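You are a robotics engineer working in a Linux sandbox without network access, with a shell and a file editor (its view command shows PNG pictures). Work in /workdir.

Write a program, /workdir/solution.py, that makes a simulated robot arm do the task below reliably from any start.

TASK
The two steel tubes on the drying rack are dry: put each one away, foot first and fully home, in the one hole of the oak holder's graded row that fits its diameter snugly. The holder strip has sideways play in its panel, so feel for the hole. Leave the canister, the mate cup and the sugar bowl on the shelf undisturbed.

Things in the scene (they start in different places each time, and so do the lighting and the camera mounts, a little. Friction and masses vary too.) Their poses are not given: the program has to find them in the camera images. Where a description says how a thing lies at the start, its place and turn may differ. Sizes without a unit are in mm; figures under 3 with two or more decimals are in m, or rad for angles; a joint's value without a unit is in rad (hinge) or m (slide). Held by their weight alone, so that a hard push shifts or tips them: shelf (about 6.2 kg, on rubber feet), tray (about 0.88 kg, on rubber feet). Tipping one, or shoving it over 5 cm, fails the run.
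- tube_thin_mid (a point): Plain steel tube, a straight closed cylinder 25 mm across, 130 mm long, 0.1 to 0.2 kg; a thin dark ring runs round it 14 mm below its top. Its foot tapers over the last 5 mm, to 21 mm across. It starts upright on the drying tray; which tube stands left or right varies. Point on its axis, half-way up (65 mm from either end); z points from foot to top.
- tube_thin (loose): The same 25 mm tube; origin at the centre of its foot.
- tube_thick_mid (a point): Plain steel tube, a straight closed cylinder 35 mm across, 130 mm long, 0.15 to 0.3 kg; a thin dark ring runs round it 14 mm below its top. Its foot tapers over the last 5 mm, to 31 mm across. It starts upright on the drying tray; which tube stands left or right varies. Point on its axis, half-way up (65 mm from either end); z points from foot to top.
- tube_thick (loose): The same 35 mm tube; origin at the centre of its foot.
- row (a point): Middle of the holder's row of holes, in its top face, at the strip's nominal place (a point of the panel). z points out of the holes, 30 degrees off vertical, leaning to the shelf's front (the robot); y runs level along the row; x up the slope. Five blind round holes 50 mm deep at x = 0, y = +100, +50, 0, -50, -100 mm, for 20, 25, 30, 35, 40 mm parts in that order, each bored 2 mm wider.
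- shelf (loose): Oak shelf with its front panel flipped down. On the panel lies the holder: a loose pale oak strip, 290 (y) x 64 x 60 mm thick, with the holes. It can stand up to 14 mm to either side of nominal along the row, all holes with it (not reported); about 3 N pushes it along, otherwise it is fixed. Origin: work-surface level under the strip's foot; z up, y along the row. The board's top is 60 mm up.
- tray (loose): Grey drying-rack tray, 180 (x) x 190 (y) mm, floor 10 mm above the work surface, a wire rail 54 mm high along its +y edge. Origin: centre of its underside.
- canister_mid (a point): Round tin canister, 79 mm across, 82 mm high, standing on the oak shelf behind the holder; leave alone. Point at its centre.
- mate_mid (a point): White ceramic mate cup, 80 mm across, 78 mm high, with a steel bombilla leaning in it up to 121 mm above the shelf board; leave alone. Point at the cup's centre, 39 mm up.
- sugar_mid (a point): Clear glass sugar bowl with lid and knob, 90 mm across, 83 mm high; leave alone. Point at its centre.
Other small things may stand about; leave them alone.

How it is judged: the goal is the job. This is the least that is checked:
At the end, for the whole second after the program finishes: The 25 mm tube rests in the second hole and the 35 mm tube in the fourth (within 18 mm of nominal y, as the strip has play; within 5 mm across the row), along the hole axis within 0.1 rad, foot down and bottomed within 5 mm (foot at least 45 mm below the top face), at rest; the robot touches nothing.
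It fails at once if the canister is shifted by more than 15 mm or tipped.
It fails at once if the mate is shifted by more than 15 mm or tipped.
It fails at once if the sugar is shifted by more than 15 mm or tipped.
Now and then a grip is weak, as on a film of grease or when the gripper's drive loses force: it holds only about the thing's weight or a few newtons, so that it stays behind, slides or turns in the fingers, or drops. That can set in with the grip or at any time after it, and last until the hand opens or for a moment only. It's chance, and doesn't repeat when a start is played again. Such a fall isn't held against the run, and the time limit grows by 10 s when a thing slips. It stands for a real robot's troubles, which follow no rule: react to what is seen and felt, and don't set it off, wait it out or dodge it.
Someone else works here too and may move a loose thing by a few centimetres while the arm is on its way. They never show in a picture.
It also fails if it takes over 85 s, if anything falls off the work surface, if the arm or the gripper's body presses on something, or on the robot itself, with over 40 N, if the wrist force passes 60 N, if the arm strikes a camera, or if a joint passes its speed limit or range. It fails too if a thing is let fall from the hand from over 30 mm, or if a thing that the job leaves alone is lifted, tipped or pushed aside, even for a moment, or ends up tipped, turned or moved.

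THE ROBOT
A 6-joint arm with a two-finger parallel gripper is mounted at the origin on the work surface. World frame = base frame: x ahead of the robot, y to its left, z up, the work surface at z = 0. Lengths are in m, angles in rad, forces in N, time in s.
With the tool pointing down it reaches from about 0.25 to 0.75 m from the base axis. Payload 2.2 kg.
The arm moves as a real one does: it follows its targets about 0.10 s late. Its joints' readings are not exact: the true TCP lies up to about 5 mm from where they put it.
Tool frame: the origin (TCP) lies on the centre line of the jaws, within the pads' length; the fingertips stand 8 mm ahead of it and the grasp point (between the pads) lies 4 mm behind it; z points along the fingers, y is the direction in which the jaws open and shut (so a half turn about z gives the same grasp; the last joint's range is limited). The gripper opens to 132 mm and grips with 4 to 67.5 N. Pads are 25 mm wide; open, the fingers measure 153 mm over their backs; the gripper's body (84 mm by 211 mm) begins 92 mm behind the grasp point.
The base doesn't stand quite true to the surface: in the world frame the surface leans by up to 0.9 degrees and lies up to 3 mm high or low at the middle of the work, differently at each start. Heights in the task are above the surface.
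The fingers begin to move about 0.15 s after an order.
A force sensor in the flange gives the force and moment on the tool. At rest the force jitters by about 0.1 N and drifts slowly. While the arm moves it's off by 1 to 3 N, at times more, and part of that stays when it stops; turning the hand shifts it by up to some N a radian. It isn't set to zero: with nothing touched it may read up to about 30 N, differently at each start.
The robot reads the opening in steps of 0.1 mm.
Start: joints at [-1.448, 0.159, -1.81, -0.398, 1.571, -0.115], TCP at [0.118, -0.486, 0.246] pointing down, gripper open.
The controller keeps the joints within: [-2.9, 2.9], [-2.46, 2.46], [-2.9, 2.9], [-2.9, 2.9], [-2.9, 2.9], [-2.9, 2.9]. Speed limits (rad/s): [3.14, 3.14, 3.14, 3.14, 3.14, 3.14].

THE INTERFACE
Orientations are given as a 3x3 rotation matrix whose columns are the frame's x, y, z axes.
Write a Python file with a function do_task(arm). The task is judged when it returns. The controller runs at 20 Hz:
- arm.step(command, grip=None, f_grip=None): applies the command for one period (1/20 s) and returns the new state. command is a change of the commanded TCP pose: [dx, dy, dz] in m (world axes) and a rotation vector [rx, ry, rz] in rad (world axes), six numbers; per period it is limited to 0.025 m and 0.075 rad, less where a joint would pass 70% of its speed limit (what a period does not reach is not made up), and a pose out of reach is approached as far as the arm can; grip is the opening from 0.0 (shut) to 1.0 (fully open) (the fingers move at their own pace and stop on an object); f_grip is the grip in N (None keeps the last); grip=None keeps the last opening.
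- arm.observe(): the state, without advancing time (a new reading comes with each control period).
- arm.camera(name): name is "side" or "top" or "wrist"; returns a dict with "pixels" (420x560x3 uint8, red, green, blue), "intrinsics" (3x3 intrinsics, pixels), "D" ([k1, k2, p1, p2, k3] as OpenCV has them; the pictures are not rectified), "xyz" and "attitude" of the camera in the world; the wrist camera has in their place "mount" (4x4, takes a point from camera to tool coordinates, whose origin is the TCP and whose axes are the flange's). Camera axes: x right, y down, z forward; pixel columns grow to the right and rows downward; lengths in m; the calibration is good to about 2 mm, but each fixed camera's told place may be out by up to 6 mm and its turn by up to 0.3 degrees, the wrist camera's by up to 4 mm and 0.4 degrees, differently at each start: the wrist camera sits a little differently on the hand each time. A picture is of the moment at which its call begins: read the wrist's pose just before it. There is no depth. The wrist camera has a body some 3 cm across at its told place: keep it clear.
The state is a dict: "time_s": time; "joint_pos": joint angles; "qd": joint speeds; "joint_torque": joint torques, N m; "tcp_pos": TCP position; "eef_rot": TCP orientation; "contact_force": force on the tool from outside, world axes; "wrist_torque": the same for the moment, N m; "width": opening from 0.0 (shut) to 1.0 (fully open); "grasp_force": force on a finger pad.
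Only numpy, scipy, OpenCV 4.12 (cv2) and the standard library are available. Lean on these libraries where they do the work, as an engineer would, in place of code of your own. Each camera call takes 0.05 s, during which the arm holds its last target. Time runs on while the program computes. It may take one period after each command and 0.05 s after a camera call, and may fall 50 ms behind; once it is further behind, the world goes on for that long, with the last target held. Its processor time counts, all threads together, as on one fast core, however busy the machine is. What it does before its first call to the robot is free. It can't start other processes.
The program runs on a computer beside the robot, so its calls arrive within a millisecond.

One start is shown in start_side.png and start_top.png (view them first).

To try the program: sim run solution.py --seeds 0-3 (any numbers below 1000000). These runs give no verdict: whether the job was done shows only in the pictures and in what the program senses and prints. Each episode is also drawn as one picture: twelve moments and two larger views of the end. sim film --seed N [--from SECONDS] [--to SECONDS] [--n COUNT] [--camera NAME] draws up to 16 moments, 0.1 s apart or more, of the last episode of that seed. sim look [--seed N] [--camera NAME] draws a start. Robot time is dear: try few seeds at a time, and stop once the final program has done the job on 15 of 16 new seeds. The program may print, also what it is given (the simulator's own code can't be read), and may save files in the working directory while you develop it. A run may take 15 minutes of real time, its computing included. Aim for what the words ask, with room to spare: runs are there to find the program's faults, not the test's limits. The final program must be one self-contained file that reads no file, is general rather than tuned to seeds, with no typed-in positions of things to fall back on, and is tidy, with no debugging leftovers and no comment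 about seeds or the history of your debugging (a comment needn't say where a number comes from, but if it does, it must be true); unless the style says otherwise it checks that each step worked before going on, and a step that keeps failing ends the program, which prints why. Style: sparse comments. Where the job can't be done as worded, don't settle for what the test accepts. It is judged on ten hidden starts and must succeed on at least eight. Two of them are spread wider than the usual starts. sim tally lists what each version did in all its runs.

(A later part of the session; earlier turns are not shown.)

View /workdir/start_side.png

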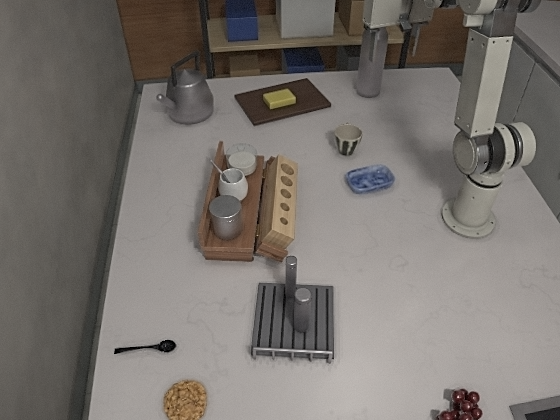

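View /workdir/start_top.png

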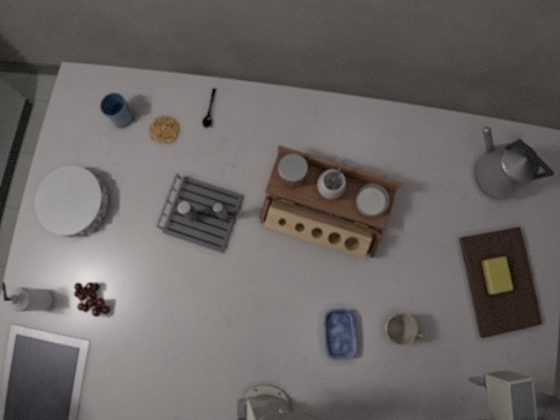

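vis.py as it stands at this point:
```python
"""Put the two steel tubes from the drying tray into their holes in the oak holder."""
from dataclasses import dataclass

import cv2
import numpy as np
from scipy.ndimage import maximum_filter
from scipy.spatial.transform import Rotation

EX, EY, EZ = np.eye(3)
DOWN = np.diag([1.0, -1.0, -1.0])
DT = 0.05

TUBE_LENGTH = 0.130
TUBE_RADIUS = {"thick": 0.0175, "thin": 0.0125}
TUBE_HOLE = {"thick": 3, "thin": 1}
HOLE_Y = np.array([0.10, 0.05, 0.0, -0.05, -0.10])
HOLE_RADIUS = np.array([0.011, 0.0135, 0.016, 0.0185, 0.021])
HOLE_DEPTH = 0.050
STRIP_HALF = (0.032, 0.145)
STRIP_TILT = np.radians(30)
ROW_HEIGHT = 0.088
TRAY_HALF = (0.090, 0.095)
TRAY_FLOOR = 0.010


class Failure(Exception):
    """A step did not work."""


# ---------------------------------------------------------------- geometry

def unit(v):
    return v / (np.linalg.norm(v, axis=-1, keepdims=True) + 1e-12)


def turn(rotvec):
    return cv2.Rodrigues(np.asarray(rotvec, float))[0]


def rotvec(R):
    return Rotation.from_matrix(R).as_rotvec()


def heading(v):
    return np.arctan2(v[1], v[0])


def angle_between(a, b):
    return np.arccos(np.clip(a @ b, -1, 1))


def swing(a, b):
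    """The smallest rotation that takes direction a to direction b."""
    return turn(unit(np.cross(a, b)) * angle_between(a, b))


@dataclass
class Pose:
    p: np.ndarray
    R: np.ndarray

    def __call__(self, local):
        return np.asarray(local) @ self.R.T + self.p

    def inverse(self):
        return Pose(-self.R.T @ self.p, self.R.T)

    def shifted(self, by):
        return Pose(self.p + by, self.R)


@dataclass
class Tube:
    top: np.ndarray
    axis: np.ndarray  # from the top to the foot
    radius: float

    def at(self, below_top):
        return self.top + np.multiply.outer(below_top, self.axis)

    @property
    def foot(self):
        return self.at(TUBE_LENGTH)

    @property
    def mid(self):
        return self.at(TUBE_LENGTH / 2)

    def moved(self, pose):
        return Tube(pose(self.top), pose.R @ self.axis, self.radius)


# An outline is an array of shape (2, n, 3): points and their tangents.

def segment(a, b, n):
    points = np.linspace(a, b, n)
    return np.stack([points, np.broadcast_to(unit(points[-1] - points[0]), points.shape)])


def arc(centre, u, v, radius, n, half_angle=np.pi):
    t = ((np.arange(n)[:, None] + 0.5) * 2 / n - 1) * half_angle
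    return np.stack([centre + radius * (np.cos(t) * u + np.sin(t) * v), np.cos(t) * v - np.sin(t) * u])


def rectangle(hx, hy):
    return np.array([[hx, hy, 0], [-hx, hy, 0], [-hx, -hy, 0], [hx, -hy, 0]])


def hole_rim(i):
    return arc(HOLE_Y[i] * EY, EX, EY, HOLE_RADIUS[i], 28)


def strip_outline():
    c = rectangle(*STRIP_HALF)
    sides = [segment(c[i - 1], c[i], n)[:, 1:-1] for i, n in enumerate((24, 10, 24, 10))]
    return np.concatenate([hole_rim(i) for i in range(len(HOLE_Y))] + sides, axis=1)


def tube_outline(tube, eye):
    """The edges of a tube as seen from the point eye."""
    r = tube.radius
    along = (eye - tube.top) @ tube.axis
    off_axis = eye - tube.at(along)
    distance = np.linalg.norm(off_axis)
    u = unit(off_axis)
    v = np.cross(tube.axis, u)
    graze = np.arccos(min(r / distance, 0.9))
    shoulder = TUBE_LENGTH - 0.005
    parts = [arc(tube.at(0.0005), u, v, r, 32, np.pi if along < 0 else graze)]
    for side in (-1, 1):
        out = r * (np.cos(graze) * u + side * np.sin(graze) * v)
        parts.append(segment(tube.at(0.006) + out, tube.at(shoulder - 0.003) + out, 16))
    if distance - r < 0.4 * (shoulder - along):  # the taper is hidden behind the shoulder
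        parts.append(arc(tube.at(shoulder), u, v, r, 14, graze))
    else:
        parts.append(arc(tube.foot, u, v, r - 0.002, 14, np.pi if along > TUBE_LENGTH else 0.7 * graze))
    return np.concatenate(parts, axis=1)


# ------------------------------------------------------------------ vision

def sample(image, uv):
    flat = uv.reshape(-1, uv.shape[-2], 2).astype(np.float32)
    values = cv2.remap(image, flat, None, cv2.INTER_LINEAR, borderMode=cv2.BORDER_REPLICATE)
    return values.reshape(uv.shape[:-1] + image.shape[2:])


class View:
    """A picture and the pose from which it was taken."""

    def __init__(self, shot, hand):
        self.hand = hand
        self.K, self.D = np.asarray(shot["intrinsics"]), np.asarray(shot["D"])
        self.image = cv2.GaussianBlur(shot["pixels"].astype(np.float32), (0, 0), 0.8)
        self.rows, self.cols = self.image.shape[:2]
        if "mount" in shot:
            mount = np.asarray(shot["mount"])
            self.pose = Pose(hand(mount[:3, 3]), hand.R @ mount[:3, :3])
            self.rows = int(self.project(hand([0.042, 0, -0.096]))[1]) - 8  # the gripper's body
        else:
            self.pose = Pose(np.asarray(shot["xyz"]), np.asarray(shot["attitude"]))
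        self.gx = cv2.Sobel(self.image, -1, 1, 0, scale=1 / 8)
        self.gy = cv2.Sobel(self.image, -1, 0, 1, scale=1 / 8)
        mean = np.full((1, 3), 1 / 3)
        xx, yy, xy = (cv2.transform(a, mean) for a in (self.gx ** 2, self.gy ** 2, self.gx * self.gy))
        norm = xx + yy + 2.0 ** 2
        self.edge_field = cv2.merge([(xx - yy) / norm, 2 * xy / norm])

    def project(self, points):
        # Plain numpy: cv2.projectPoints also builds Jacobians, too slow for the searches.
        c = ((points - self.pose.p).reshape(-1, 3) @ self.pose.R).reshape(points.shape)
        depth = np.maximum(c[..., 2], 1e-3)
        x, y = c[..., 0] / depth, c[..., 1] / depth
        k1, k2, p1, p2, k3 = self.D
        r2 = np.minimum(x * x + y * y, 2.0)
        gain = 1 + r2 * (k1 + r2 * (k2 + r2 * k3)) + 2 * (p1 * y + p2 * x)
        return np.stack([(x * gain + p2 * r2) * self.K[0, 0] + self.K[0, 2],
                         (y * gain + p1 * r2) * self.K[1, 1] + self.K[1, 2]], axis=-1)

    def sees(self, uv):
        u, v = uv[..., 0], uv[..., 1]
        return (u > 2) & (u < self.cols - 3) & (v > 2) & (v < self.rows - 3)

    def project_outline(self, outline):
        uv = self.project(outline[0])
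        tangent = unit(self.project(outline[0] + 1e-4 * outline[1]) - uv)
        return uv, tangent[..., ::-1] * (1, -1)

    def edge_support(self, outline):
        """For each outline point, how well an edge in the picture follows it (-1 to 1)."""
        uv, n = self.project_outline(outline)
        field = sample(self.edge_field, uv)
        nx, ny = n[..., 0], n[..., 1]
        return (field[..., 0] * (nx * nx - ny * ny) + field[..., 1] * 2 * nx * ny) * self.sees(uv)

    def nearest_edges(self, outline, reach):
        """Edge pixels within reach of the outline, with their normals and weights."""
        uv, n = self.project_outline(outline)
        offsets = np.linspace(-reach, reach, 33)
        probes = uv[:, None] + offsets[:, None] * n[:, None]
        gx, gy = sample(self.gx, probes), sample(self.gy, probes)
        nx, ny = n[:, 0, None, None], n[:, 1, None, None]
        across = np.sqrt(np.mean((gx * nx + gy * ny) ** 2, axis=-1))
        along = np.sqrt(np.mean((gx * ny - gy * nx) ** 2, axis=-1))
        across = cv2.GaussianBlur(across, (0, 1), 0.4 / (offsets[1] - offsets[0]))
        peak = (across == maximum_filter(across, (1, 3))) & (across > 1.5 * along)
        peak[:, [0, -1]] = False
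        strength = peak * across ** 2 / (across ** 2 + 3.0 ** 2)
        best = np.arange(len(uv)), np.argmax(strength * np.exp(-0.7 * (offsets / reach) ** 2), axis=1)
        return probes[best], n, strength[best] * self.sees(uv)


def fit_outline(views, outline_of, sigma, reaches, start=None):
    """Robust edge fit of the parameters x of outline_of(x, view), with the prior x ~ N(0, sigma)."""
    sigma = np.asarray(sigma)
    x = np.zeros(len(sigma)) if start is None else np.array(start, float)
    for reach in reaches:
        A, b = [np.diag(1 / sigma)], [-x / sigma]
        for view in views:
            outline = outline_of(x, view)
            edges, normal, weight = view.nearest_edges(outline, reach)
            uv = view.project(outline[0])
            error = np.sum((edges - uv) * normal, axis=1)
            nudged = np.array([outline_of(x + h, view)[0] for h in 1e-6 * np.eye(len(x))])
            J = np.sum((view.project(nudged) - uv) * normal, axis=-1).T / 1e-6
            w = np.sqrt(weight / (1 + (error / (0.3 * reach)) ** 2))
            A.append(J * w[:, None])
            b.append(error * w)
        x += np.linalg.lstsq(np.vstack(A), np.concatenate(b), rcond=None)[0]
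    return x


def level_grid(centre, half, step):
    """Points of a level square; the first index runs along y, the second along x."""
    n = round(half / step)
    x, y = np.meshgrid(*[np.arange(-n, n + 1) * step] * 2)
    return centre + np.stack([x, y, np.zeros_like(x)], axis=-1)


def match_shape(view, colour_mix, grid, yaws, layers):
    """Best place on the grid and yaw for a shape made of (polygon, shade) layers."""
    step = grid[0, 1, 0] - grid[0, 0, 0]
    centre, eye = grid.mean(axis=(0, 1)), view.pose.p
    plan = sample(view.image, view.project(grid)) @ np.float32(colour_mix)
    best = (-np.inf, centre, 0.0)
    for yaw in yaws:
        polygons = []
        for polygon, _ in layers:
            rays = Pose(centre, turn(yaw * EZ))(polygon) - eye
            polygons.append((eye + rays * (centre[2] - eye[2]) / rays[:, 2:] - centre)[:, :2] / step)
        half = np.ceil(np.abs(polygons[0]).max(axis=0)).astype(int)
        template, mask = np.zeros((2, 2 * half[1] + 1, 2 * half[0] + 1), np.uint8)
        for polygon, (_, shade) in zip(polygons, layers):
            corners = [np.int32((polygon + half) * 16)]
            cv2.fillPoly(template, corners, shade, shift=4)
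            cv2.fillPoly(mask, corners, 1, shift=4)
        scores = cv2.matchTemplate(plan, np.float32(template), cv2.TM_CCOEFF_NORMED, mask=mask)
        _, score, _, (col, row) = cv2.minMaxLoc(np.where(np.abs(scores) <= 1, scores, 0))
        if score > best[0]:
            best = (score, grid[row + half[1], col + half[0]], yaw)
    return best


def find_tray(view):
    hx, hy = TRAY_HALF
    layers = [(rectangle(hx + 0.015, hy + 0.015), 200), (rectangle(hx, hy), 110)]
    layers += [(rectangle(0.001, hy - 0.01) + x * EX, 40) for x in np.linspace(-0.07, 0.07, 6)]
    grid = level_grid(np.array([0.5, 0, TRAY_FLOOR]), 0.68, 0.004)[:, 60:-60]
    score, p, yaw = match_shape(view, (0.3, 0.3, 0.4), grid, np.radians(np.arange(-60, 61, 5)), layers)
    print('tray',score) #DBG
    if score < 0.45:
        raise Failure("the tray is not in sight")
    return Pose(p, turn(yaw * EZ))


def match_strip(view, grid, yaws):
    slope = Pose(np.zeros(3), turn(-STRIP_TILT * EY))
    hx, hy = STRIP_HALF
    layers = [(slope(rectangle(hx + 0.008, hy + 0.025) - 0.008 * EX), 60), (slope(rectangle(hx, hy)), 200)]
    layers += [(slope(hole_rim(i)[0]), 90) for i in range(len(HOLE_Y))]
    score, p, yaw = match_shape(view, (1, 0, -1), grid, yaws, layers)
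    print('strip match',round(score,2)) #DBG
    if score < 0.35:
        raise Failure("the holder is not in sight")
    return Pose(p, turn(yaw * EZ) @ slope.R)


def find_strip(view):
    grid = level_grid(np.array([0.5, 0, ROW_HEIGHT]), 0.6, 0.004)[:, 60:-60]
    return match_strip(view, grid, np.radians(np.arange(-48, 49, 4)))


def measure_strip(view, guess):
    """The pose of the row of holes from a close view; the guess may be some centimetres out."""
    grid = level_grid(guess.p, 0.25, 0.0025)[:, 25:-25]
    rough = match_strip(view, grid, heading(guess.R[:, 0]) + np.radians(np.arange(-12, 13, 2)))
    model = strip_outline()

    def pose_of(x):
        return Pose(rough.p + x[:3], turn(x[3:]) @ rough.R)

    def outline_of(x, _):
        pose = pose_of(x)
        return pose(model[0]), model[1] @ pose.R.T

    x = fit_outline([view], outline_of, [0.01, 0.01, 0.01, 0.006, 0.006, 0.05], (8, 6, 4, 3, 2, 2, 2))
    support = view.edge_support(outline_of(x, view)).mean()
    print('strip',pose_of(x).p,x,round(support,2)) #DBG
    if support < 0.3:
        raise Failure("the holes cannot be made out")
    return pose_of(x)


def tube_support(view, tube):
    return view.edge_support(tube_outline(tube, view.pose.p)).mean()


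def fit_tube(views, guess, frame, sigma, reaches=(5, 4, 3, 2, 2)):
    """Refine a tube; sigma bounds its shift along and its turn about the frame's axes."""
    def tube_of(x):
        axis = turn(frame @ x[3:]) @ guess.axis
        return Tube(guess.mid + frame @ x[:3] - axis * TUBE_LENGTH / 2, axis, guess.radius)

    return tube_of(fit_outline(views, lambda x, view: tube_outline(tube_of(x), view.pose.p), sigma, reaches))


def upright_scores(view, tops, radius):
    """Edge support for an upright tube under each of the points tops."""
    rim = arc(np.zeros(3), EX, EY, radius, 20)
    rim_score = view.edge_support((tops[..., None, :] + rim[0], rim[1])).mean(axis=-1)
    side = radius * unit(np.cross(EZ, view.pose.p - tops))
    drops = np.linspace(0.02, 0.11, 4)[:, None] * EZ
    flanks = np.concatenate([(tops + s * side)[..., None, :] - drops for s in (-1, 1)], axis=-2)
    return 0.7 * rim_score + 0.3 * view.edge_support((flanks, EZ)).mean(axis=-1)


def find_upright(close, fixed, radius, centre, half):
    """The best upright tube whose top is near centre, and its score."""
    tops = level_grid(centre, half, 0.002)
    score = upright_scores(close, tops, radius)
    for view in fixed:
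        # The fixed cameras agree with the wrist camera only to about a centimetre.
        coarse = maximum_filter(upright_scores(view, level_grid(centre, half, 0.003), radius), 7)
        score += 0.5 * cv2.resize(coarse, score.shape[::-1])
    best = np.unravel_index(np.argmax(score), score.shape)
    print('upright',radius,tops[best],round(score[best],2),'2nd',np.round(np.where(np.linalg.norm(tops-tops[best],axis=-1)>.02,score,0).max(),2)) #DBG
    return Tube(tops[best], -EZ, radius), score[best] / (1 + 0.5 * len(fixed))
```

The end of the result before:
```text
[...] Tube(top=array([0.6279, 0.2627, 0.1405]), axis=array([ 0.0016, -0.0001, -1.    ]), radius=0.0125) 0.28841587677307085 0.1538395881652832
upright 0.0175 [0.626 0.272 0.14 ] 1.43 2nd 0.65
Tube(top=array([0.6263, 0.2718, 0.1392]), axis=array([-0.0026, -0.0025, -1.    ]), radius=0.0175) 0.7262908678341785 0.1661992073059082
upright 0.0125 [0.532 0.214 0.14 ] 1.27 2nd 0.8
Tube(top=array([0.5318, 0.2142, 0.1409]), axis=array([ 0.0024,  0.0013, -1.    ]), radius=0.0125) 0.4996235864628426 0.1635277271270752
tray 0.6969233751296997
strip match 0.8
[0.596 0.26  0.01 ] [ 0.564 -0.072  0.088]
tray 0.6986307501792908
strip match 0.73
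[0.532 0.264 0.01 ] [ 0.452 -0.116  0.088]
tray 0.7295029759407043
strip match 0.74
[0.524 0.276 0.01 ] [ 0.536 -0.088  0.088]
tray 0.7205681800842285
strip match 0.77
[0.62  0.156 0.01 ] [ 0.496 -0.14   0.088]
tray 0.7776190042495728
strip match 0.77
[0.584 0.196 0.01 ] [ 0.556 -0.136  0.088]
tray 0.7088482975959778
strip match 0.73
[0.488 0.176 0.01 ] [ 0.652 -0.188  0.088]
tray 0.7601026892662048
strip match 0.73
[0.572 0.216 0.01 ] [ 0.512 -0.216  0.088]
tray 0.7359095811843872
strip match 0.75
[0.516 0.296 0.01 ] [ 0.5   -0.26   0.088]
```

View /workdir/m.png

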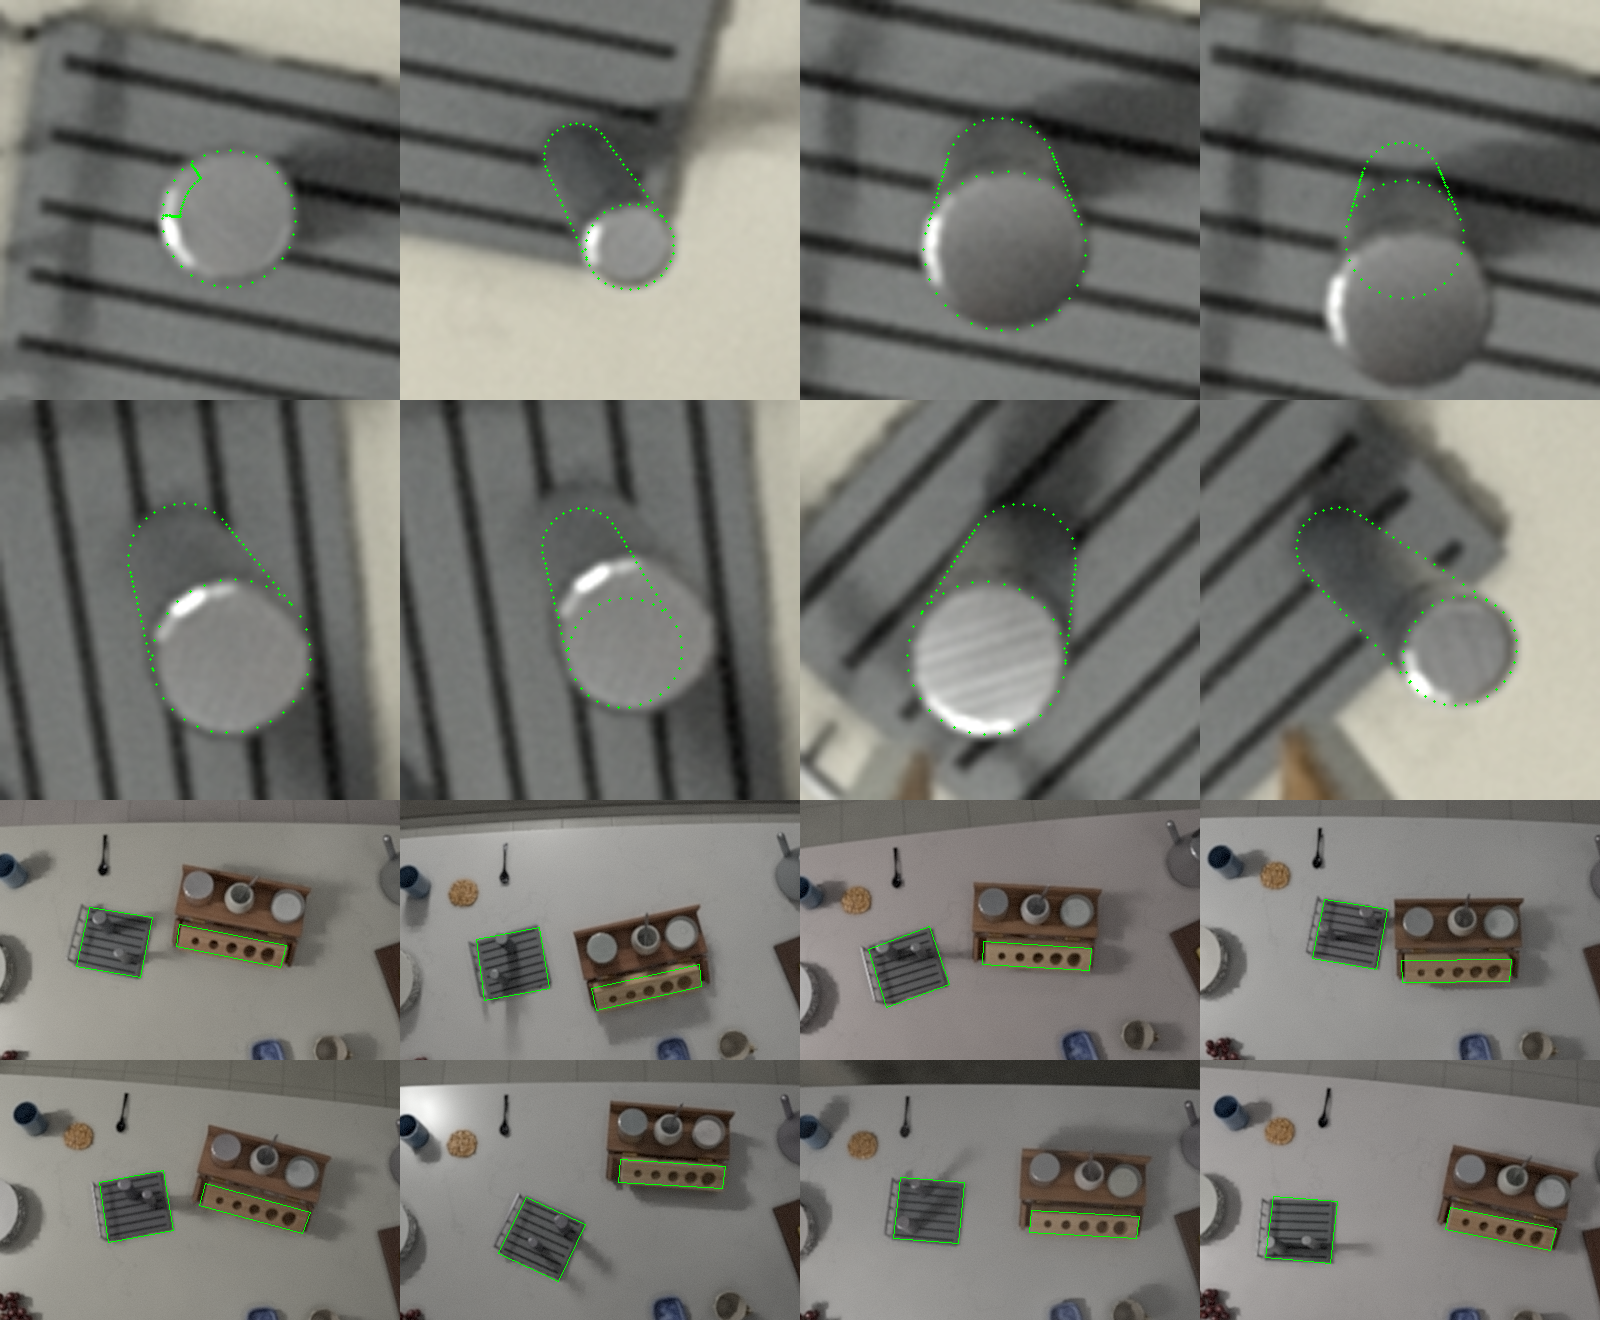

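```bash
cd /workdir; python3 - <<'E'
s=open('vis.py').read()
s=s.replace('''            self.rows = int(self.project(hand([0.042, 0, -0.096]))[1]) - 8  # the gripper's body''','''            self.rows = int(0.78 * self.rows)  # the gripper's body hides the rest''')
s=s.replace("def __init__(self, shot, hand):","def __init__(self, shot, hand, mount_shift=0.0):").replace("hand(mount[:3, 3])","hand(mount[:3, 3] + mount_shift)")
s=s.replace('''    for side in (-1, 1):
        out =''','''    if distance < 1.5 * r:
        return parts[0]
    for side in (-1, 1):
        out =''').replace("ROW_HEIGHT = 0.088","ROW_HEIGHT = 0.086")
s+='''

def find_held(view, expected):
    """The tube in the hand, in tool coordinates; it may have slid or turned between the pads."""
    eye = view.hand.inverse()(view.pose.p)
    pivot = expected.at(-expected.top @ expected.axis) * (1, 0, 1)
    depths = np.arange(-0.004, TUBE_LENGTH - 0.02, 0.002)
    best = (-np.inf, expected)
    for angle in np.radians(np.arange(-45, 46, 1.5)):
        axis = turn(angle * EY) @ expected.axis
        points, tangents = tube_outline(Tube(pivot - 0.05 * axis, axis, expected.radius), eye)
        points = points + (0.05 - depths)[:, None, None] * axis
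        score = view.edge_support((view.hand(points), tangents @ view.hand.R.T)).mean(axis=1)
        if score.max() > best[0]:
            best = (score.max(), Tube(pivot - depths[score.argmax()] * axis, axis, expected.radius))
    sigma = [0.003, 0.002, 0.004, 0.01, 0.04, 0.01]
    fits = [fit_tube([view], tube.moved(view.hand), view.hand.R, sigma) for tube in (expected, best[1])]
    support = [tube_support(view, fit) for fit in fits]
    choice = int(support[1] > support[0] + 0.05)
    print('held',[fits[choice].moved(view.hand.inverse())],np.round(support,2)) #DBG
    if support[choice] < 0.25:
        raise Failure("the tube cannot be made out in the hand")
    return fits[choice].moved(view.hand.inverse())
'''
open('vis.py','w').write(s)
E
cat > mot.py <<'E'


# ---------------------------------------------------------------- planning

def joint_angles(hand):
    """Elbow-up inverse kinematics, or None when out of reach."""
    x, _, z = hand.R.T
    wrist = hand.p - HAND_LINK * z
    if np.hypot(*wrist[:2]) < 2 * SHOULDER_OFFSET:
        return None
    q1 = heading(wrist) - np.arcsin(SHOULDER_OFFSET / np.hypot(*wrist[:2]))
    out, left, _ = turn(q1 * EZ).T
    link = unit(np.cross(z, left))
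    span = wrist - WRIST_LINK * link - SHOULDER_HEIGHT * EZ
    cosine = ((span @ out) ** 2 + span[2] ** 2 - UPPER_ARM ** 2 - FOREARM ** 2) / (2 * UPPER_ARM * FOREARM)
    if abs(cosine) > 1:
        return None
    bend = np.arccos(cosine)
    q2 = np.arctan2(span @ out, span[2]) - np.arctan2(FOREARM * np.sin(bend), UPPER_ARM + FOREARM * cosine)
    q4 = np.pi / 2 - np.arctan2(link[2], link @ out) - q2 - bend
    q6 = np.arctan2(-x @ np.cross(link, z), x @ link)
    return np.array([q1, q2, -bend, q4, np.pi / 2 + np.arcsin(z @ left), q6])


def posture_cost(*hands):
    """Zero for comfortable postures, rising towards the ends of the working range, infinite beyond."""
    cost = 0.0
    for hand in hands:
        q = joint_angles(hand)
        margin = -1 if q is None else min((q - JOINT_MIN).min(), (JOINT_MAX - q).min())
        if margin < 0:
            return np.inf
        cost = max(cost, 3 * max(0, 1 - margin / 0.35) ** 2)
    return cost


def hand_points(opening):
    """Points on the fingers and the gripper's body, in tool coordinates."""
    fingers = [(x, side * (opening / 2 + y), z) for x in (-0.0125, 0, 0.0125) for side in (-1, 1)
               for z in np.linspace(0.008, -0.096, 8) for y in (0, 0.012 - 0.1 * z)]
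    body = [(x, y, z) for x in (-0.042, 0, 0.042) for y in np.linspace(-0.106, 0.106, 9) for z in (-0.096, -0.2)]
    return np.array(fingers + body + [(0.1, 0, -0.18)])


def box_distance(points, frame, low, high):
    local = frame.inverse()(points)
    return np.linalg.norm(local - np.clip(local, low, high), axis=-1).min()


def tube_distance(points, tube):
    nearest = tube.at(np.clip((points - tube.top) @ tube.axis, 0, TUBE_LENGTH))
    return np.linalg.norm(points - nearest, axis=-1).min() - tube.radius


def hole_centre(strip, name):
    return strip(HOLE_Y[TUBE_HOLE[name]] * EY)


def insertion_pose(strip, name, held, spin, gap):
    """The hand's pose that puts the held tube on its hole's axis, the foot gap above the face."""
    R = strip.R @ turn(spin * EZ) @ DOWN @ swing(held.axis, EZ)
    return Pose(hole_centre(strip, name) + gap * strip.R[:, 2] - R @ held.foot, R)


def raised(hand, held):
    """The pose straight above from which the held tube clears everything on the way."""
    tube = held.moved(hand)
    lowest = min(tube.top[2], tube.foot[2]) - held.radius * np.hypot(*tube.axis[:2])
    return hand.shifted(max(0, CARRY_HEIGHT - lowest) * EZ)


def path(a, b, shares):
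    """Poses along a straight line; the hand turns the way that avoids the last joint's stop."""
    ends = [rotvec(turn(-heading(e.p) * EZ) @ e.R @ DOWN) for e in (a, b)]
    for s in shares:
        p = a.p + s * (b.p - a.p)
        yield Pose(p, turn(heading(p) * EZ) @ turn(ends[0] + s * (ends[1] - ends[0])) @ DOWN)


# ------------------------------------------------------------------- robot

class Robot:
    def __init__(self, arm):
        self.arm = arm
        self.state = arm.observe()
        self.target = self.hand
        self.mount_shift = np.zeros(3)
        self.held = None

    @property
    def hand(self):
        return Pose(np.array(self.state["tcp_pos"]), np.array(self.state["eef_rot"]))

    @property
    def force(self):
        return np.array(self.state["contact_force"])

    @property
    def opening(self):
        return self.state["width"] * FULL_OPENING

    def step(self, target, **grip):
        command = np.r_[target.p - self.target.p, rotvec(target.R @ self.target.R.T)]
        self.state = self.arm.step(command, **grip)
        self.target = target
        if self.held and self.opening < 2 * self.held.radius - 0.008:
            self.held = None
            raise Failure("the tube slipped out of the fingers")

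    def wait(self, seconds):
        for _ in range(round(seconds / DT)):
            self.step(self.target)

    def move(self, goal, speed=0.45, settle=0.3):
        probe = list(path(self.target, goal, np.linspace(0, 1, 9)))
        angle = 8 * max(np.linalg.norm(rotvec(b.R @ a.R.T)) for a, b in zip(probe, probe[1:]))
        distance = np.linalg.norm(goal.p - self.target.p)
        seconds = max(1.57 * distance / speed, 1.57 * angle / 1.25, np.sqrt(2 * distance / speed), 0.25)
        phases = np.linspace(0, np.pi, int(seconds / DT) + 2)[1:]
        for pose in path(self.target, goal, (1 - np.cos(phases)) / 2):
            self.step(pose)
        self.wait(settle)

    def open_to(self, opening):
        self.held = None
        self.step(self.target, grip=opening / FULL_OPENING)

    def wait_for_fingers(self):
        self.wait(0.25)
        for _ in range(30):
            before = self.opening
            self.wait(0.1)
            if abs(self.opening - before) < 0.0003:
                break

    def look(self, camera="wrist"):
        self.state = self.arm.observe()
        return View(self.arm.camera(camera), self.hand, self.mount_shift)

    def push(self, direction, distance, speed, limit, yielding=False):
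        """Advance until distance is covered or the force limit is met; return the travel."""
        start, zero = self.hand.p, self.force
        pressed = 0
        for _ in range(int(2 * distance / speed / DT) + 30):
            force = self.force - zero
            against = -force @ direction
            travel = (self.hand.p - start) @ direction
            self.log.append((self.state['time_s'],travel,against,*(force@self.target.R)[:2],self.state['grasp_force'])) #DBG
            pressed = pressed + 1 if against > 0.8 * limit else 0
            if travel >= distance or pressed >= 4:
                break
            pace = min(speed, 0.01 + 3 * (distance - travel))
            move = direction * pace * DT * np.clip(1.3 * (1 - against / limit), -1, 1)
            if yielding:
                sideways = force + against * direction
                move = move + unit(sideways) * np.clip(4e-5 * (np.linalg.norm(sideways) - 1.5), 0, 4e-4)
            self.step(self.target.shifted(move))
        return (self.hand.p - start) @ direction
    log=[] #DBG


# -------------------------------------------------------------------- task

class Job:
    def __init__(self, arm):
        self.robot = Robot(arm)
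        self.first_views = [self.robot.look("top"), self.robot.look("side")]
        self.tray = find_tray(self.first_views[0])
        self.strip = find_strip(self.first_views[0])
        self.tubes = {}

    def travel(self, goal):
        """Take the empty hand to goal, passing above the things on the table."""
        robot = self.robot
        if robot.target.p[2] < TRAVEL_HEIGHT - 0.01:
            robot.move(robot.target.shifted((TRAVEL_HEIGHT - robot.target.p[2]) * EZ), settle=0)
        if goal.p[2] < TRAVEL_HEIGHT - 0.01:
            robot.move(goal.shifted((TRAVEL_HEIGHT - goal.p[2]) * EZ), settle=0)
        robot.move(goal)

    def look_down_at(self, point, height=0.24):
        R = turn(heading(point) * EZ)
        reach = np.clip(np.hypot(*point[:2]) - 0.02, 0.3, 0.7)
        self.travel(Pose(R @ (reach, 0, height), R @ DOWN))
        return self.robot.look()

    def survey(self):
        self.strip = measure_strip(self.look_down_at(self.strip.p), self.strip)
        view = self.look_down_at(self.tray.p)
        for name, radius in TUBE_RADIUS.items():
            self.tubes[name], _ = find_upright(view, self.first_views, radius, self.tray.p + TUBE_LENGTH * EZ, 0.13)

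    def clearance(self, points, name):
        """Distance from the points to the rail, the holder, the shelf's load and the other tube."""
        shelf = Pose(self.strip.p * (1, 1, 0), turn(heading(self.strip.R[:, 0]) * EZ))
        boxes = [(self.tray, (-0.09, 0.088, 0), (0.09, 0.098, 0.046)),
                 (self.strip, (-0.032, -0.145, -0.07), (0.032, 0.145, 0)),
                 (self.strip, (-0.045, -0.18, -0.09), (0.045, 0.18, -0.04)),
                 (shelf, (0.065, -0.18, 0), (0.2, 0.18, 0.145)),
                 (shelf, (0.07, -0.07, 0), (0.2, 0.07, 0.185))]
        return min([box_distance(points, *box) for box in boxes]
                   + [tube_distance(points, tube) for other, tube in self.tubes.items() if other != name])

    def crowding_cost(self, points, name):
        room = self.clearance(points, name)
        return np.inf if room < 0.003 else 4 * max(0, 1 - room / 0.02) ** 2

    def plan_insertion(self, name, held):
        """Cost and spin about the hole's axis of the best way to insert a tube held so."""
        points = hand_points(2 * held.radius + RELEASE_ROOM)
        best = (np.inf, 0.0)
        for spin in sorted(np.radians(np.arange(-165, 166, 15)), key=abs):
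            if 0.8 * abs(spin) >= best[0]:
                break
            hover, home = (insertion_pose(self.strip, name, held, spin, gap) for gap in (HOVER_GAP, -HOLE_DEPTH))
            cost = 0.8 * abs(spin) + posture_cost(home, hover, raised(hover, held))
            if cost < best[0]:
                best = min(best, (cost + self.crowding_cost(home(points), name), spin))
        return best

    def plan_grasp(self, name):
        """The grasp that suits both the tube's place and the hole; the hand may lean against the tube's axis."""
        tube = self.tubes[name]
        point = tube.at(GRIP_DEPTH)
        neutral = turn(heading(point) * EZ) @ DOWN
        coaxial = swing(-EZ, tube.axis) @ neutral
        points = hand_points(2 * tube.radius + GRASP_ROOM)
        best = (np.inf, None)
        for lean in np.radians([0, 10, 20, 30]):
            axis = turn(lean * EY) @ EZ
            held = Tube(-GRIP_DEPTH * axis, axis, tube.radius)
            base_cost = abs(lean) + self.plan_insertion(name, held)[0]
            for spin in np.radians(np.arange(-180, 180, 15)):
                hand = Pose(point, coaxial @ turn(spin * EZ) @ turn(-lean * EY))
                cost = base_cost + 0.4 * np.linalg.norm(rotvec(hand.R @ neutral.T))
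                if cost >= best[0]:
                    continue
                cost += posture_cost(hand, raised(hand, held)) + self.crowding_cost(hand(points), name)
                if cost < best[0]:
                    best = (cost, hand)
                    dbg=(cost,lean,spin) #DBG
        if best[1] is None:
            raise Failure(f"the {name} tube cannot be grasped where it is")
        print('plan',np.round(dbg,2)) #DBG
        return best[1]

    def measure_upright(self, view, guess):
        tube, score = find_upright(view, [], guess.radius, guess.top, 0.05)
        tube = fit_tube([view], tube, np.eye(3), [0.01, 0.01, 0.004, 0.005, 0.005, 0.005])
        print('tube',tube,round(tube_support(view,tube),2)) #DBG
        if tube_support(view, tube) < 0.3:
            raise Failure("the tube is not where it was")
        return tube

    def calibrate(self, tube):
        """Find the wrist camera's sideways mounting error by turning the hand above a tube."""
        robot = self.robot
        seen = []
        for yaw in (1.1, 0.0):
            robot.move(Pose(tube.top + 0.04 * EZ, turn((heading(tube.top) + yaw) * EZ) @ DOWN))
            view = robot.look()
            tube = self.measure_upright(view, tube)
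            seen.append((view, tube.top))
        height = np.mean([top[2] for _, top in seen])
        (Ra, a), (Rb, b) = [(view.hand.R, top + (top - view.pose.p) * (height - top[2]) / (top - view.pose.p)[2])
                            for view, top in seen]
        shift = np.r_[np.linalg.solve((Ra - Rb)[:2, :2], (b - a)[:2]), 0]
        print('shift',shift) #DBG
        if np.linalg.norm(shift) > 0.01:
            raise Failure("the tube moved while it was measured")
        robot.mount_shift = shift
        return Tube(b + Rb @ shift, tube.axis, tube.radius)

    def pick(self, name):
        robot = self.robot
        robot.open_to(0.1)
        if not robot.mount_shift.any():
            self.tubes[name] = self.calibrate(self.tubes[name])
        for _ in range(3):
            grasp = self.plan_grasp(name)
            self.travel(grasp.shifted((GRIP_DEPTH + 0.04) * EZ))
            before = self.tubes[name]
            tube = self.tubes[name] = self.measure_upright(robot.look(), before)
            if np.linalg.norm(tube.top - before.top) < 0.01:
                break
        grasp = Pose(tube.at(GRIP_DEPTH), grasp.R)
        robot.open_to(2 * tube.radius + GRASP_ROOM)
        robot.move(grasp.shifted((GRIP_DEPTH + 0.02) * EZ), settle=0.1)
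        robot.move(grasp, speed=0.12)
        robot.look() #DBG
        robot.step(grasp, grip=0.0, f_grip=GRIP_FORCE)
        robot.wait_for_fingers()
        print('closed',robot.opening,robot.state['grasp_force'],robot.state['time_s']) #DBG
        if abs(robot.opening - 2 * tube.radius) > 0.003:
            raise Failure("the fingers did not close on the tube")
        robot.held = tube.moved(robot.hand.inverse())
        print('expect',robot.held) #DBG
        robot.move(grasp.shifted(0.015 * EZ), speed=0.1, settle=0.15)
        robot.held = find_held(robot.look(), robot.held)

    def insert(self, name):
        robot = self.robot
        _, spin = self.plan_insertion(name, robot.held)
        hover = insertion_pose(self.strip, name, robot.held, spin, HOVER_GAP)
        robot.move(raised(robot.target, robot.held), speed=0.25, settle=0)
        robot.move(raised(hover, robot.held), speed=0.35)
        for gap in (HOVER_GAP, 0.006):
            view = robot.look()
            self.strip = measure_strip(view, self.strip)
            robot.held = find_held(view, robot.held)
            robot.move(insertion_pose(self.strip, name, robot.held, spin, gap), speed=0.15, settle=0.4)
        inward = -self.strip.R[:, 2]
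        print('q',robot.state['joint_pos'],joint_angles(robot.hand)) #DBG
        d = robot.push(inward, 0.016, 0.012, 8, True)
        d += robot.push(inward, 0.05, 0.025, 10, True)
        print('depth',d-.006,robot.state['time_s']) #DBG
        robot.look() #DBG
        tube = self.tubes[name] = robot.held.moved(robot.hand)
        robot.open_to(2 * tube.radius + RELEASE_ROOM)
        robot.wait_for_fingers()
        robot.move(robot.target.shifted(-0.09 * inward), speed=0.2)
        robot.look() #DBG

    def run(self):
        self.survey()
        for name in TUBE_RADIUS:
            self.pick(name)
            self.insert(name)


def do_task(arm):
    cv2.setNumThreads(1)
    try:
        Job(arm).run()
    except Failure as failure:
        print(f"Stopped: {failure}")
E
python3 - <<'E'
s=open('vis.py').read()
s=s.replace('''TRAY_FLOOR = 0.010
''','''TRAY_FLOOR = 0.010

# Link lengths, fitted to the arm's joint and TCP readings.
SHOULDER_HEIGHT, SHOULDER_OFFSET = 0.2472, 0.0572
UPPER_ARM, FOREARM, WRIST_LINK, HAND_LINK = 0.3709, 0.2933, 0.1677, 0.2534
JOINT_MIN = np.array([-2.7, -1.0, -2.72, -2.3, 0.35, -2.8])
JOINT_MAX = np.array([2.7, 1.7, -0.4, 1.6, 2.8, 2.8])
FULL_OPENING = 0.132

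GRIP_FORCE = 45.0
GRIP_DEPTH = 0.050
GRASP_ROOM = 0.030
RELEASE_ROOM = 0.022
HOVER_GAP = 0.020
CARRY_HEIGHT = 0.175
TRAVEL_HEIGHT = 0.2
''')
open('vis.py','w').write(s)
E
cat > rec.py <<'E'

import pickle, time, traceback
np.set_printoptions(precision=4,suppress=True,linewidth=160)
_do=do_task
class Rec:
    def __init__(s,a): s.a=a; s.L=[]; s.P=[]
    def observe(s): return s.a.observe()
    def step(s,c,**k):
        r=s.a.step(c,**k); s.L.append(r); return r
    def camera(s,n):
        st=s.a.observe(); c=s.a.camera(n); c['s']=st; c['name']=n; s.P.append(c); return c
def do_task(arm):
    r=Rec(arm)
    try: _do(r)
    except Exception: print(traceback.format_exc())
    finally:
        f='data/r_%05d.pkl'%(abs(r.P[0]['xyz'].sum())*1e7%1e5); print(f)
        pickle.dump((r.P,r.L,Robot.log),open(f,'wb'))
E
cat > build.sh <<'E'
cat vis.py mot.py rec.py > dev.py
cat vis.py mot.py | grep -v '#DBG' > solution.py
E
sh build.sh; sim run dev.py --seeds 0-1
```

```text
seed 0: ran (40.99 s, 0.99 s of it while the program computed)
  peaks (forces smoothed over 0.04 s; joint_speed as a share of its limit): {'wrist_N': 28.46, 'joint_speed': 0.46}
  printed:
    tray 0.6969233751296997
    strip match 0.8
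    strip match 0.84
    strip [ 0.5533 -0.0803  0.0848] [-0.0007 -0.0008 -0.0012  0.0005  0.0006 -0.0118] 0.85
    upright 0.0175 [0.628 0.266 0.14 ] 1.34 2nd 0.73
    upright 0.0125 [0.534 0.21  0.14 ] 1.18 2nd 0.88
    upright 0.0175 [0.63  0.266 0.14 ] 0.61 2nd 0.47
    tube Tube(top=array([0.6312, 0.2655, 0.1388]), axis=array([ 0.0003,  0.0013, -1.    ]), radius=0.0175) 0.45
    upright 0.0175 [0.6272 0.2655 0.1388] 0.63 2nd 0.48
    tube Tube(top=array([0.6262, 0.265 , 0.1396]), axis=array([-0.0004, -0.001 , -1.    ]), radius=0.0175) 0.58
    shift [ 0.0036 -0.0034  0.    ]
    plan [0.11 0.   0.  ]
    upright 0.0175 [0.6281 0.2695 0.1392] 0.61 2nd 0.35
    tube Tube(top=array([0.6281, 0.2693, 0.1393]), axis=array([ 0.0007, -0.004 , -1.    ]), radius=0.0175) 0.55
    closed 0.03400924750679964 44.97393976946114 12.075
    expect Tube(top=array([ 0.0002, -0.0002, -0.0493]), axis=array([-0.0022,  0.0029,  1.    ]), radius=0.0175)
    held [Tube(top=array([ 0.0019, -0.0004, -0.0534]), axis=array([ 0.003 , -0.0021,  1.    ]), radius=0.0175)] [0.6  0.61]
    strip match 0.69
    strip [ 0.5547 -0.0776  0.0857] [-0.0011  0.0002  0.0009 -0.0024 -0.0001 -0.0056] 0.64
    held [Tube(top=array([ 0.0023, -0.0004, -0.0537]), axis=array([-0.0012, -0.0034,  1.    ]), radius=0.0175)] [0.71 0.71]
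    strip match 0.84
    strip [ 0.5551 -0.0772  0.0849] [ 0.0004  0.0004 -0.0008 -0.004  -0.0001 -0.002 ] 0.81
    held [Tube(top=array([ 0.0022, -0.0003, -0.0538]), axis=array([ 0.0042, -0.0063,  1.    ]), radius=0.0175)] [0.65 0.66]
    q [-0.3851  0.4747 -2.423  -1.8417  1.6565 -0.1691] [-0.3852  0.4746 -2.4231 -1.8417  1.6565 -0.1692]
    depth 0.053361261142009994 22.0333
    plan [0.03 0.   0.  ]
    upright 0.0125 [0.536 0.216 0.14 ] 0.68 2nd 0.36
    tube Tube(top=array([0.5355, 0.2153, 0.1392]), axis=array([ 0.0028,  0.0007, -1.    ]), radius=0.0125) 0.62
    closed 0.024006527651858567 44.99930787831545 28.5833
    expect Tube(top=array([ 0.0001, -0.0004, -0.0494]), axis=array([ 0.001 , -0.0002,  1.    ]), radius=0.0125)
    held [Tube(top=array([ 0.0003, -0.0004, -0.0519]), axis=array([ 0.0025, -0.0007,  1.    ]), radius=0.0125)] [0.56 0.56]
    strip match 0.63
    strip [ 0.5567 -0.0784  0.0848] [-0.0009 -0.0011 -0.0001 -0.0011  0.0002  0.0007] 0.61
    held [Tube(top=array([ 0.0012, -0.0003, -0.0531]), axis=array([-0.0038, -0.0052,  1.    ]), radius=0.0125)] [0.66 0.66]
    strip match 0.76
    strip [ 0.5568 -0.0779  0.0845] [ 0.0002 -0.002  -0.0003  0.0004  0.0001  0.0009] 0.64
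    held [Tube(top=array([ 0.0015, -0.0003, -0.0537]), axis=array([ 0.0005, -0.0081,  1.    ]), radius=0.0125)] [0.58 0.58]
    q [-0.134   0.4908 -2.3893 -1.832   1.5355  0.0473] [-0.1341  0.4907 -2.3894 -1.8321  1.5356  0.0472]
    depth 0.052077644827415746 37.8417
    data/r_04683.pkl
seed 1: ran (42.28 s, 0.93 s of it while the program computed)
  peaks (forces smoothed over 0.04 s; joint_speed as a share of its limit): {'wrist_N': 47.52, 'joint_speed': 0.53}
  printed:
    tray 0.7127795815467834
    strip match 0.71
    strip match 0.81
    strip [ 0.4371 -0.1106  0.0837] [-0.0029  0.0004 -0.0023  0.0009 -0.0037  0.0109] 0.87
    upright 0.0175 [0.592 0.278 0.14 ] 1.17 2nd 0.73
    upright 0.0125 [0.494 0.296 0.14 ] 1.12 2nd 0.93
    upright 0.0175 [0.592 0.276 0.14 ] 0.49 2nd 0.34
    tube Tube(top=array([0.5912, 0.2746, 0.1384]), axis=array([-0.0028, -0.0009, -1.    ]), radius=0.0175) 0.46
    upright 0.0175 [0.5912 0.2746 0.1384] 0.52 2nd 0.39
    tube Tube(top=array([0.5901, 0.2751, 0.1335]), axis=array([-0.0033,  0.005 , -1.    ]), radius=0.0175) 0.49
    shift [0.0012 0.0011 0.    ]
    plan [0.51 0.17 0.  ]
    upright 0.0175 [0.5944 0.2769 0.136 ] 0.51 2nd 0.33
    tube Tube(top=array([0.5907, 0.276 , 0.1336]), axis=array([-0.0005, -0.0006, -1.    ]), radius=0.0175) 0.4
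    closed 0.034126926563916596 44.997650158329634 11.8083
    expect Tube(top=array([-0.0083, -0.0007, -0.0486]), axis=array([0.1718, 0.0058, 0.9851]), radius=0.0175)
    held [Tube(top=array([-0.0098, -0.0006, -0.0482]), axis=array([0.1893, 0.0057, 0.9819]), radius=0.0175)] [0.46 0.46]
    strip match 0.75
    strip [ 0.4366 -0.1122  0.0833] [-0.0031  0.0009 -0.0004 -0.0012 -0.0013 -0.0024] 0.79
    held [Tube(top=array([-0.0068,  0.0001, -0.0538]), axis=array([0.1527, 0.0071, 0.9883]), radius=0.0175)] [0.48 0.5 ]
    strip match 0.79
    strip [ 0.437  -0.1118  0.083 ] [-0.0021  0.0004 -0.0003 -0.0016 -0.0025 -0.0013] 0.81
    held [Tube(top=array([-0.0059,  0.0001, -0.0384]), axis=array([0.197 , 0.0013, 0.9804]), radius=0.0175)] [0.44 0.49]
    q [-0.6869  0.1019 -2.463  -1.2109  1.8202 -0.8422] [-0.6871  0.1018 -2.4631 -1.2108  1.8202 -0.8423]
    depth 0.061214313554274376 22.2917
    plan [0.91 0.35 0.  ]
    upright 0.0125 [0.496 0.296 0.14 ] 0.76 2nd 0.28
    tube Tube(top=array([0.4944, 0.2945, 0.1391]), axis=array([-0.0055,  0.003 , -1.    ]), radius=0.0125) 0.62
    closed 0.024006527651858567 44.96953360743646 29.2917
    expect Tube(top=array([-0.0164, -0.0002, -0.0465]), axis=array([ 0.3371, -0.0056,  0.9415]), radius=0.0125)
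    held [Tube(top=array([-0.0177,  0.0003, -0.0462]), axis=array([ 0.346 , -0.005 ,  0.9382]), radius=0.0125)] [0.46 0.47]
    strip match 0.73
    strip [ 0.4377 -0.112   0.084 ] [-0.0018  0.0024  0.001   0.0002 -0.0009  0.0015] 0.72
    held [Tube(top=array([-0.0174,  0.0003, -0.0466]), axis=array([ 0.3398, -0.0083,  0.9404]), radius=0.0125)] [0.55 0.56]
    strip match 0.75
    strip [ 0.4383 -0.1117  0.0835] [-0.0019  0.0002 -0.0005 -0.0012 -0.0014 -0.0003] 0.71
    held [Tube(top=array([-0.0172,  0.0004, -0.0468]), axis=array([ 0.3385, -0.0072,  0.941 ]), radius=0.0125)] [0.56 0.54]
    q [-0.3857  0.0179 -2.4907 -1.0944  1.6614 -0.5614] [-0.3858  0.0178 -2.4907 -1.0944  1.6614 -0.5615]
    depth 0.051839586184242906 39.1333
    data/r_07300.pkl
seed 0 drawn, picture: /workdir/pics/film_5_0.png
seed 1 drawn, picture: /workdir/pics/film_5_1.png
2 run
```

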